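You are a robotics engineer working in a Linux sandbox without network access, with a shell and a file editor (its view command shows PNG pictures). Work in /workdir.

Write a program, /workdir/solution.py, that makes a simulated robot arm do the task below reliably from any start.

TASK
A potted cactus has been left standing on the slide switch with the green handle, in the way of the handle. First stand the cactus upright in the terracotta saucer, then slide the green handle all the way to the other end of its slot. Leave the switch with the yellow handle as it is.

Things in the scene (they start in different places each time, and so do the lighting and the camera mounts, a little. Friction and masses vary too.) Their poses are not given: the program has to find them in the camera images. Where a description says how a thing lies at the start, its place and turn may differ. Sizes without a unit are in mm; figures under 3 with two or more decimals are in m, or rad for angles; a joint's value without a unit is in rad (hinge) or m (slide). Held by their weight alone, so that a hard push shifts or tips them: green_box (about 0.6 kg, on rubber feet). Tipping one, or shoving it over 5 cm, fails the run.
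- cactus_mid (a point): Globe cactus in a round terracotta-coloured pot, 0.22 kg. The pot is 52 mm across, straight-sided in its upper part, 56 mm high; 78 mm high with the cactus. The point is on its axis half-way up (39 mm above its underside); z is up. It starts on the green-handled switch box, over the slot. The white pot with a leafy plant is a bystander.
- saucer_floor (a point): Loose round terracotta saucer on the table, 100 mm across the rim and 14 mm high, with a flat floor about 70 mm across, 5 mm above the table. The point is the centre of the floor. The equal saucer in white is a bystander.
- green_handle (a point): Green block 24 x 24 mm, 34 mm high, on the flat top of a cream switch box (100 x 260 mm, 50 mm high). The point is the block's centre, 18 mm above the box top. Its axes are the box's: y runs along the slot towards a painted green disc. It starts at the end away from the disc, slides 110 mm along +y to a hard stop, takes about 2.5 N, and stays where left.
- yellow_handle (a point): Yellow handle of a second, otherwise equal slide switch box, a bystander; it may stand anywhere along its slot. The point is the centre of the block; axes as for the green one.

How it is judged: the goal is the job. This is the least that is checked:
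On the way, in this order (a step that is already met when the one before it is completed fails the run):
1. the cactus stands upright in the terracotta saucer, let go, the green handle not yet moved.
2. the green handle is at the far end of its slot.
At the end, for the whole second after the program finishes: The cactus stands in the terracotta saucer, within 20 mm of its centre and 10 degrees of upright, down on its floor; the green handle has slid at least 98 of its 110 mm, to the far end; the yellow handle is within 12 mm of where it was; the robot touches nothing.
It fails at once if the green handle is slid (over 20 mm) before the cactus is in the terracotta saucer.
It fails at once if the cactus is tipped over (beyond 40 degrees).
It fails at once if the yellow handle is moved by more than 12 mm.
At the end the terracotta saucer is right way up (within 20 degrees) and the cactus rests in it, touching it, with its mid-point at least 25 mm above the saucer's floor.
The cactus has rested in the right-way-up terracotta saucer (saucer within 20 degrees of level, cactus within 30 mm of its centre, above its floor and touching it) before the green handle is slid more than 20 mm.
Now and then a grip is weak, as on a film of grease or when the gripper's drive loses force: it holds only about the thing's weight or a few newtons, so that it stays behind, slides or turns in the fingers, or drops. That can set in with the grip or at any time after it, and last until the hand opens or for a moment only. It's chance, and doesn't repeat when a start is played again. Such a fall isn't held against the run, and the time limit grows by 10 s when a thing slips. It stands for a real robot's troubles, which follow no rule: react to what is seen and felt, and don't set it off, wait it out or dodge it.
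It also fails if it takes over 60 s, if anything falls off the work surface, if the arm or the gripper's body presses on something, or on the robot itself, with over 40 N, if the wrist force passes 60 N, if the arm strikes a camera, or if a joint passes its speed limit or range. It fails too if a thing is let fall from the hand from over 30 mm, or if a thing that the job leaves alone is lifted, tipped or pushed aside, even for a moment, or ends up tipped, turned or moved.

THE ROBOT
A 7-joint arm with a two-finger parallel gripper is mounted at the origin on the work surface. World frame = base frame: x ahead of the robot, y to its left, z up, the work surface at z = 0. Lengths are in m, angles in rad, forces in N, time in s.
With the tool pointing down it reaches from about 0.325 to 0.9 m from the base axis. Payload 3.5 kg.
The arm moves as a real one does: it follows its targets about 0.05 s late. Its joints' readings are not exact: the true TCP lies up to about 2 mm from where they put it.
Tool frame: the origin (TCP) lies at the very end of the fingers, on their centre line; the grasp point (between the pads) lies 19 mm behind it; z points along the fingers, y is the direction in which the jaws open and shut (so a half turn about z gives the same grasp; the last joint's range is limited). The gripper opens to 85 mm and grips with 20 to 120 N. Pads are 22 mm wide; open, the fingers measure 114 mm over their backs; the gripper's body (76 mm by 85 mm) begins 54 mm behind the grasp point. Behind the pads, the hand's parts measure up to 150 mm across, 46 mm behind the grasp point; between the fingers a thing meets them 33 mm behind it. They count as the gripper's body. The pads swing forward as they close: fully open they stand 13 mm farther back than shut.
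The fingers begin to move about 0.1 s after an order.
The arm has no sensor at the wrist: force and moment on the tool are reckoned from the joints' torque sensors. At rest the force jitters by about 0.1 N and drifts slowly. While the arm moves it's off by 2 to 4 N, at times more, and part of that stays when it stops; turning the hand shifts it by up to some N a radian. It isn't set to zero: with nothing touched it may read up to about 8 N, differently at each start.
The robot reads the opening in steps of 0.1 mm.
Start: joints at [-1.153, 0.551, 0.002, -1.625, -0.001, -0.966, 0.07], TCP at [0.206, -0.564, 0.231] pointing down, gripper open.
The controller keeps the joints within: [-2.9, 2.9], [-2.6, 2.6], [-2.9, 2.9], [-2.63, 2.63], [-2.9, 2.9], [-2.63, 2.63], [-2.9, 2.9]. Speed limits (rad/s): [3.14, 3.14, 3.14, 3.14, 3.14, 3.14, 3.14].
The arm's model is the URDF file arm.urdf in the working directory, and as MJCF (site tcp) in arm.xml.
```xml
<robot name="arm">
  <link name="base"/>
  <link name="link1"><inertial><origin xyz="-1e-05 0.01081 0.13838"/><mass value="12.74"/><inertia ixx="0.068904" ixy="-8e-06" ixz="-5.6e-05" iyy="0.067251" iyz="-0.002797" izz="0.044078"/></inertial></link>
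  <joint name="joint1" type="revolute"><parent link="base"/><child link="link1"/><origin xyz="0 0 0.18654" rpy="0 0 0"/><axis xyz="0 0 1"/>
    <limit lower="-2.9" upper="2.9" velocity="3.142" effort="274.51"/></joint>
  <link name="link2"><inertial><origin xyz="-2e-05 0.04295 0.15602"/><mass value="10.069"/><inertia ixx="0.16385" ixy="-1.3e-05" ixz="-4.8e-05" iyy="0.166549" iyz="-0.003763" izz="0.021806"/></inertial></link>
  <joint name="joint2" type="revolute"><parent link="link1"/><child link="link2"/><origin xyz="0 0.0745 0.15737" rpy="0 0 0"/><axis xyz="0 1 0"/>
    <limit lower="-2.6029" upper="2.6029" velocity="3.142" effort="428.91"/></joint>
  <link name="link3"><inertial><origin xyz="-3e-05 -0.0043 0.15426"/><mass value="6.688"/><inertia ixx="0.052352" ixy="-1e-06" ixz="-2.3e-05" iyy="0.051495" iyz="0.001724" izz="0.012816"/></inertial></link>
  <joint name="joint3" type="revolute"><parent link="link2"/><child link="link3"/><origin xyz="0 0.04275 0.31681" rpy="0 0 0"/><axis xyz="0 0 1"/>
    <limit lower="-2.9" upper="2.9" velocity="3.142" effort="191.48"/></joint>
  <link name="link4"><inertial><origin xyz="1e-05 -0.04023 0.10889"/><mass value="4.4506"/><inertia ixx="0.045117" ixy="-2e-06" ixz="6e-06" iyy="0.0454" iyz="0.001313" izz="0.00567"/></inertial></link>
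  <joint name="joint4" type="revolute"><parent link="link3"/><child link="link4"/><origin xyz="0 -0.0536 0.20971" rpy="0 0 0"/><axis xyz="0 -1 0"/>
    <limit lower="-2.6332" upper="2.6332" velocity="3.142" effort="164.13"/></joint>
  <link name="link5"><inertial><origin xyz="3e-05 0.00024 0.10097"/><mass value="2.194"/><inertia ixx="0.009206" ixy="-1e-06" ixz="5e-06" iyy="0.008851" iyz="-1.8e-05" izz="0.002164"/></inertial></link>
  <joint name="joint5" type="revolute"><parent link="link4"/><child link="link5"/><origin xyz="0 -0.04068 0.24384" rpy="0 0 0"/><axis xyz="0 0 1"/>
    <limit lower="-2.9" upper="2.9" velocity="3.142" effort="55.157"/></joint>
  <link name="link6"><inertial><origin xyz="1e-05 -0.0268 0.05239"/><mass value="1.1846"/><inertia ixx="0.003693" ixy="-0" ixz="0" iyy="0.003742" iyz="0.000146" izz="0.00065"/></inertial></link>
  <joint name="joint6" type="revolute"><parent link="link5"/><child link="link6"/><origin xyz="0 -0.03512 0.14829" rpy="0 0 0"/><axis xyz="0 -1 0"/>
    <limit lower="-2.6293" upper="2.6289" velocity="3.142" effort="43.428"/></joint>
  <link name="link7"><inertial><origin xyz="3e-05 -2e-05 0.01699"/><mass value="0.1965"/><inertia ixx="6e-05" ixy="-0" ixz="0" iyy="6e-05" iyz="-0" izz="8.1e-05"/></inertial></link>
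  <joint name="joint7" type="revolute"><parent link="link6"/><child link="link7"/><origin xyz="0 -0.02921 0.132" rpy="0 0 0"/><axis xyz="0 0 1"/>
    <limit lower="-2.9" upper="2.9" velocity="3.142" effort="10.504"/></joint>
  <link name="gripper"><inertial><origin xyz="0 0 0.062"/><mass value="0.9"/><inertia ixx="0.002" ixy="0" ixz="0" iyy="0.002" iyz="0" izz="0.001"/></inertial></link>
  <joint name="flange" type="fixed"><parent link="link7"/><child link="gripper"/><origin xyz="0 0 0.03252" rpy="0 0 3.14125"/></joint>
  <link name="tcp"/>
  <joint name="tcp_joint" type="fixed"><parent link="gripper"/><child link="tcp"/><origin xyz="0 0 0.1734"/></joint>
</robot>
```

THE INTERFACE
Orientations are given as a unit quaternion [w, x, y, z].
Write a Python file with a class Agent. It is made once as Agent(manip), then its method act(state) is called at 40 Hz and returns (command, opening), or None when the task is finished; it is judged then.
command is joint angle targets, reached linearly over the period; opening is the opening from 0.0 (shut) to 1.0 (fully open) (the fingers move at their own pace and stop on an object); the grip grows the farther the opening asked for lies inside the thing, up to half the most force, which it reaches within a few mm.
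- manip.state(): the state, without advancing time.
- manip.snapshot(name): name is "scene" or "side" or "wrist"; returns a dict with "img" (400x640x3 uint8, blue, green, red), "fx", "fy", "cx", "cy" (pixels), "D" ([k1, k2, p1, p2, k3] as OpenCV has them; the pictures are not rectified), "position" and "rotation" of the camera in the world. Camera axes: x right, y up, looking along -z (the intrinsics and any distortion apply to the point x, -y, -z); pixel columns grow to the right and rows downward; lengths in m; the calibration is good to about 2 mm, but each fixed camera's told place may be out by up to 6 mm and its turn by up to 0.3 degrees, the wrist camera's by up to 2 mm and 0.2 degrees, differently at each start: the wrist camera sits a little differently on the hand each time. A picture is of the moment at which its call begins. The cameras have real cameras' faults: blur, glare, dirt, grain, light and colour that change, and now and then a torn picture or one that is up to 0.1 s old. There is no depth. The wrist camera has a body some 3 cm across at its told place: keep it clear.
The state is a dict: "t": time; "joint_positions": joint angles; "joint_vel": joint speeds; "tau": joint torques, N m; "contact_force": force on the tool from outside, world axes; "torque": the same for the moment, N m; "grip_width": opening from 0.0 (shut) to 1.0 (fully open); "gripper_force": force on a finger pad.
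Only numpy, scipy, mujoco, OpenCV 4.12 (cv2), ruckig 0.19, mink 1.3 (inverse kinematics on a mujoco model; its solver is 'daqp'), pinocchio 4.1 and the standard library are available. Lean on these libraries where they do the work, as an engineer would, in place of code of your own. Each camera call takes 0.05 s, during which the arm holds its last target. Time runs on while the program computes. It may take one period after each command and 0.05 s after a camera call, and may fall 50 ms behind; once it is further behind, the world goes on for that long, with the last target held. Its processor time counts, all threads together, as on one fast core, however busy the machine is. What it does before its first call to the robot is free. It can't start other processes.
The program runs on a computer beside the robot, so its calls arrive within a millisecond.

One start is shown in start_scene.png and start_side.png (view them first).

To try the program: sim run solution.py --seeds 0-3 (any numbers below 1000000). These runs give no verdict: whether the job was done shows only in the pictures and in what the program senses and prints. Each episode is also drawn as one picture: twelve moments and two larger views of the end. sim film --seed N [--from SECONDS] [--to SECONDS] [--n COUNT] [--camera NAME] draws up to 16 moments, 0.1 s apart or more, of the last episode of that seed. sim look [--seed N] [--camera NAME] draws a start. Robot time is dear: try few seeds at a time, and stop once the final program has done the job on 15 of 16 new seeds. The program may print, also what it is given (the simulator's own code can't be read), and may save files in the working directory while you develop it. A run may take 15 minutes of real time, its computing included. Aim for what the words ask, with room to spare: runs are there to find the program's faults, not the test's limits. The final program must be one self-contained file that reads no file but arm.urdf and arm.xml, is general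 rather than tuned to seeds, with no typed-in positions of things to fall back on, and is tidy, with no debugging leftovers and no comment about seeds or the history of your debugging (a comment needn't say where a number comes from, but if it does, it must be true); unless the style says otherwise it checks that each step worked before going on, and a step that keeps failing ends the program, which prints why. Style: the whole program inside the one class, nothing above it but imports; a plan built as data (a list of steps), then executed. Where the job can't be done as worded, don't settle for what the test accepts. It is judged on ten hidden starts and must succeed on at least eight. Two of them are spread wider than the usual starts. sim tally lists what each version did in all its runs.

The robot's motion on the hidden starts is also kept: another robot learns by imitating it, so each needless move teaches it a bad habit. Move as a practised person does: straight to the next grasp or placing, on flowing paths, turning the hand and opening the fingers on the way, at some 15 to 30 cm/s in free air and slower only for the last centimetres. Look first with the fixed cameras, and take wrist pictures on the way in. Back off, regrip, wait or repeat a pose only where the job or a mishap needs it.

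```bash
cd /workdir; ls -la; cat arm.xml; sim --help; nproc
```

View /workdir/start_scene.png

View /workdir/start_side.png

```text
total 608
drwxr-xr-x  3 agent agent   4096 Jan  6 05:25 .
drwxr-xr-x 23 root  root    4096 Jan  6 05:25 ..
-rw-r--r--  1 agent agent   3490 Jan  1  1970 arm.urdf
-rw-r--r--  1 agent agent   2423 Jan  1  1970 arm.xml
drwxr-xr-x  2 agent agent   4096 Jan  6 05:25 pics
-rw-r--r--  1 agent agent 316140 Jan  1  1970 start_scene.png
-rw-r--r--  1 agent agent 282442 Jan  1  1970 start_side.png
<mujoco model="arm">
  <compiler angle="radian" eulerseq="XYZ"/>
  <worldbody>
    <body name="link1" pos="0 0 0.18654" euler="0 0 0">
      <joint name="joint1" axis="0 0 1" range="-2.9 2.9" armature="5.45"/>
      <inertial pos="-1e-05 0.01081 0.13838" mass="12.74" fullinertia="0.068904 0.067251 0.044078 -8e-06 -5.6e-05 -0.002797"/>
      <body name="link2" pos="0 0.0745 0.15737" euler="0 0 0">
        <joint name="joint2" axis="0 1 0" range="-2.6029 2.6029" armature="14.2"/>
        <inertial pos="-2e-05 0.04295 0.15602" mass="10.069" fullinertia="0.16385 0.166549 0.021806 -1.3e-05 -4.8e-05 -0.003763"/>
        <body name="link3" pos="0 0.04275 0.31681" euler="0 0 0">
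          <joint name="joint3" axis="0 0 1" range="-2.9 2.9" armature="2.94"/>
          <inertial pos="-3e-05 -0.0043 0.15426" mass="6.688" fullinertia="0.052352 0.051495 0.012816 -1e-06 -2.3e-05 0.001724"/>
          <body name="link4" pos="0 -0.0536 0.20971" euler="0 0 0">
            <joint name="joint4" axis="0 -1 0" range="-2.6332 2.6332" armature="2.82"/>
            <inertial pos="1e-05 -0.04023 0.10889" mass="4.4506" fullinertia="0.045117 0.0454 0.00567 -2e-06 6e-06 0.001313"/>
            <body name="link5" pos="0 -0.04068 0.24384" euler="0 0 0">
              <joint name="joint5" axis="0 0 1" range="-2.9 2.9" armature="0.513"/>
              <inertial pos="3e-05 0.00024 0.10097" mass="2.194" fullinertia="0.009206 0.008851 0.002164 -1e-06 5e-06 -1.8e-05"/>
              <body name="link6" pos="0 -0.03512 0.14829" euler="0 0 0">
                <joint name="joint6" axis="0 -1 0" range="-2.6293 2.6289" armature="0.218"/>
                <inertial pos="1e-05 -0.0268 0.05239" mass="1.1846" fullinertia="0.003693 0.003742 0.00065 -0 0 0.000146"/>
                <body name="link7" pos="0 -0.02921 0.132" euler="0 0 0">
                  <joint name="joint7" axis="0 0 1" range="-2.9 2.9" armature="0.0408"/>
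                  <inertial pos="3e-05 -2e-05 0.01699" mass="0.1965" fullinertia="6e-05 6e-05 8.1e-05 -0 0 -0"/>
                  <body name="gripper" pos="0 0 0.03252" euler="0 0 3.14125">
                    <inertial pos="0 0 0.062" mass="0.9" diaginertia="0.002 0.002 0.001"/>
                    <site name="tcp" pos="0 0 0.1734"/>
                  </body>
                </body>
              </body>
            </body>
          </body>
        </body>
      </body>
    </body>
  </worldbody>
</mujoco>usage: sim [-h] {run,look,film,tally} ...

positional arguments:
  {run,look,film,tally}

options:
  -h, --help            show this help message and exit
4
```

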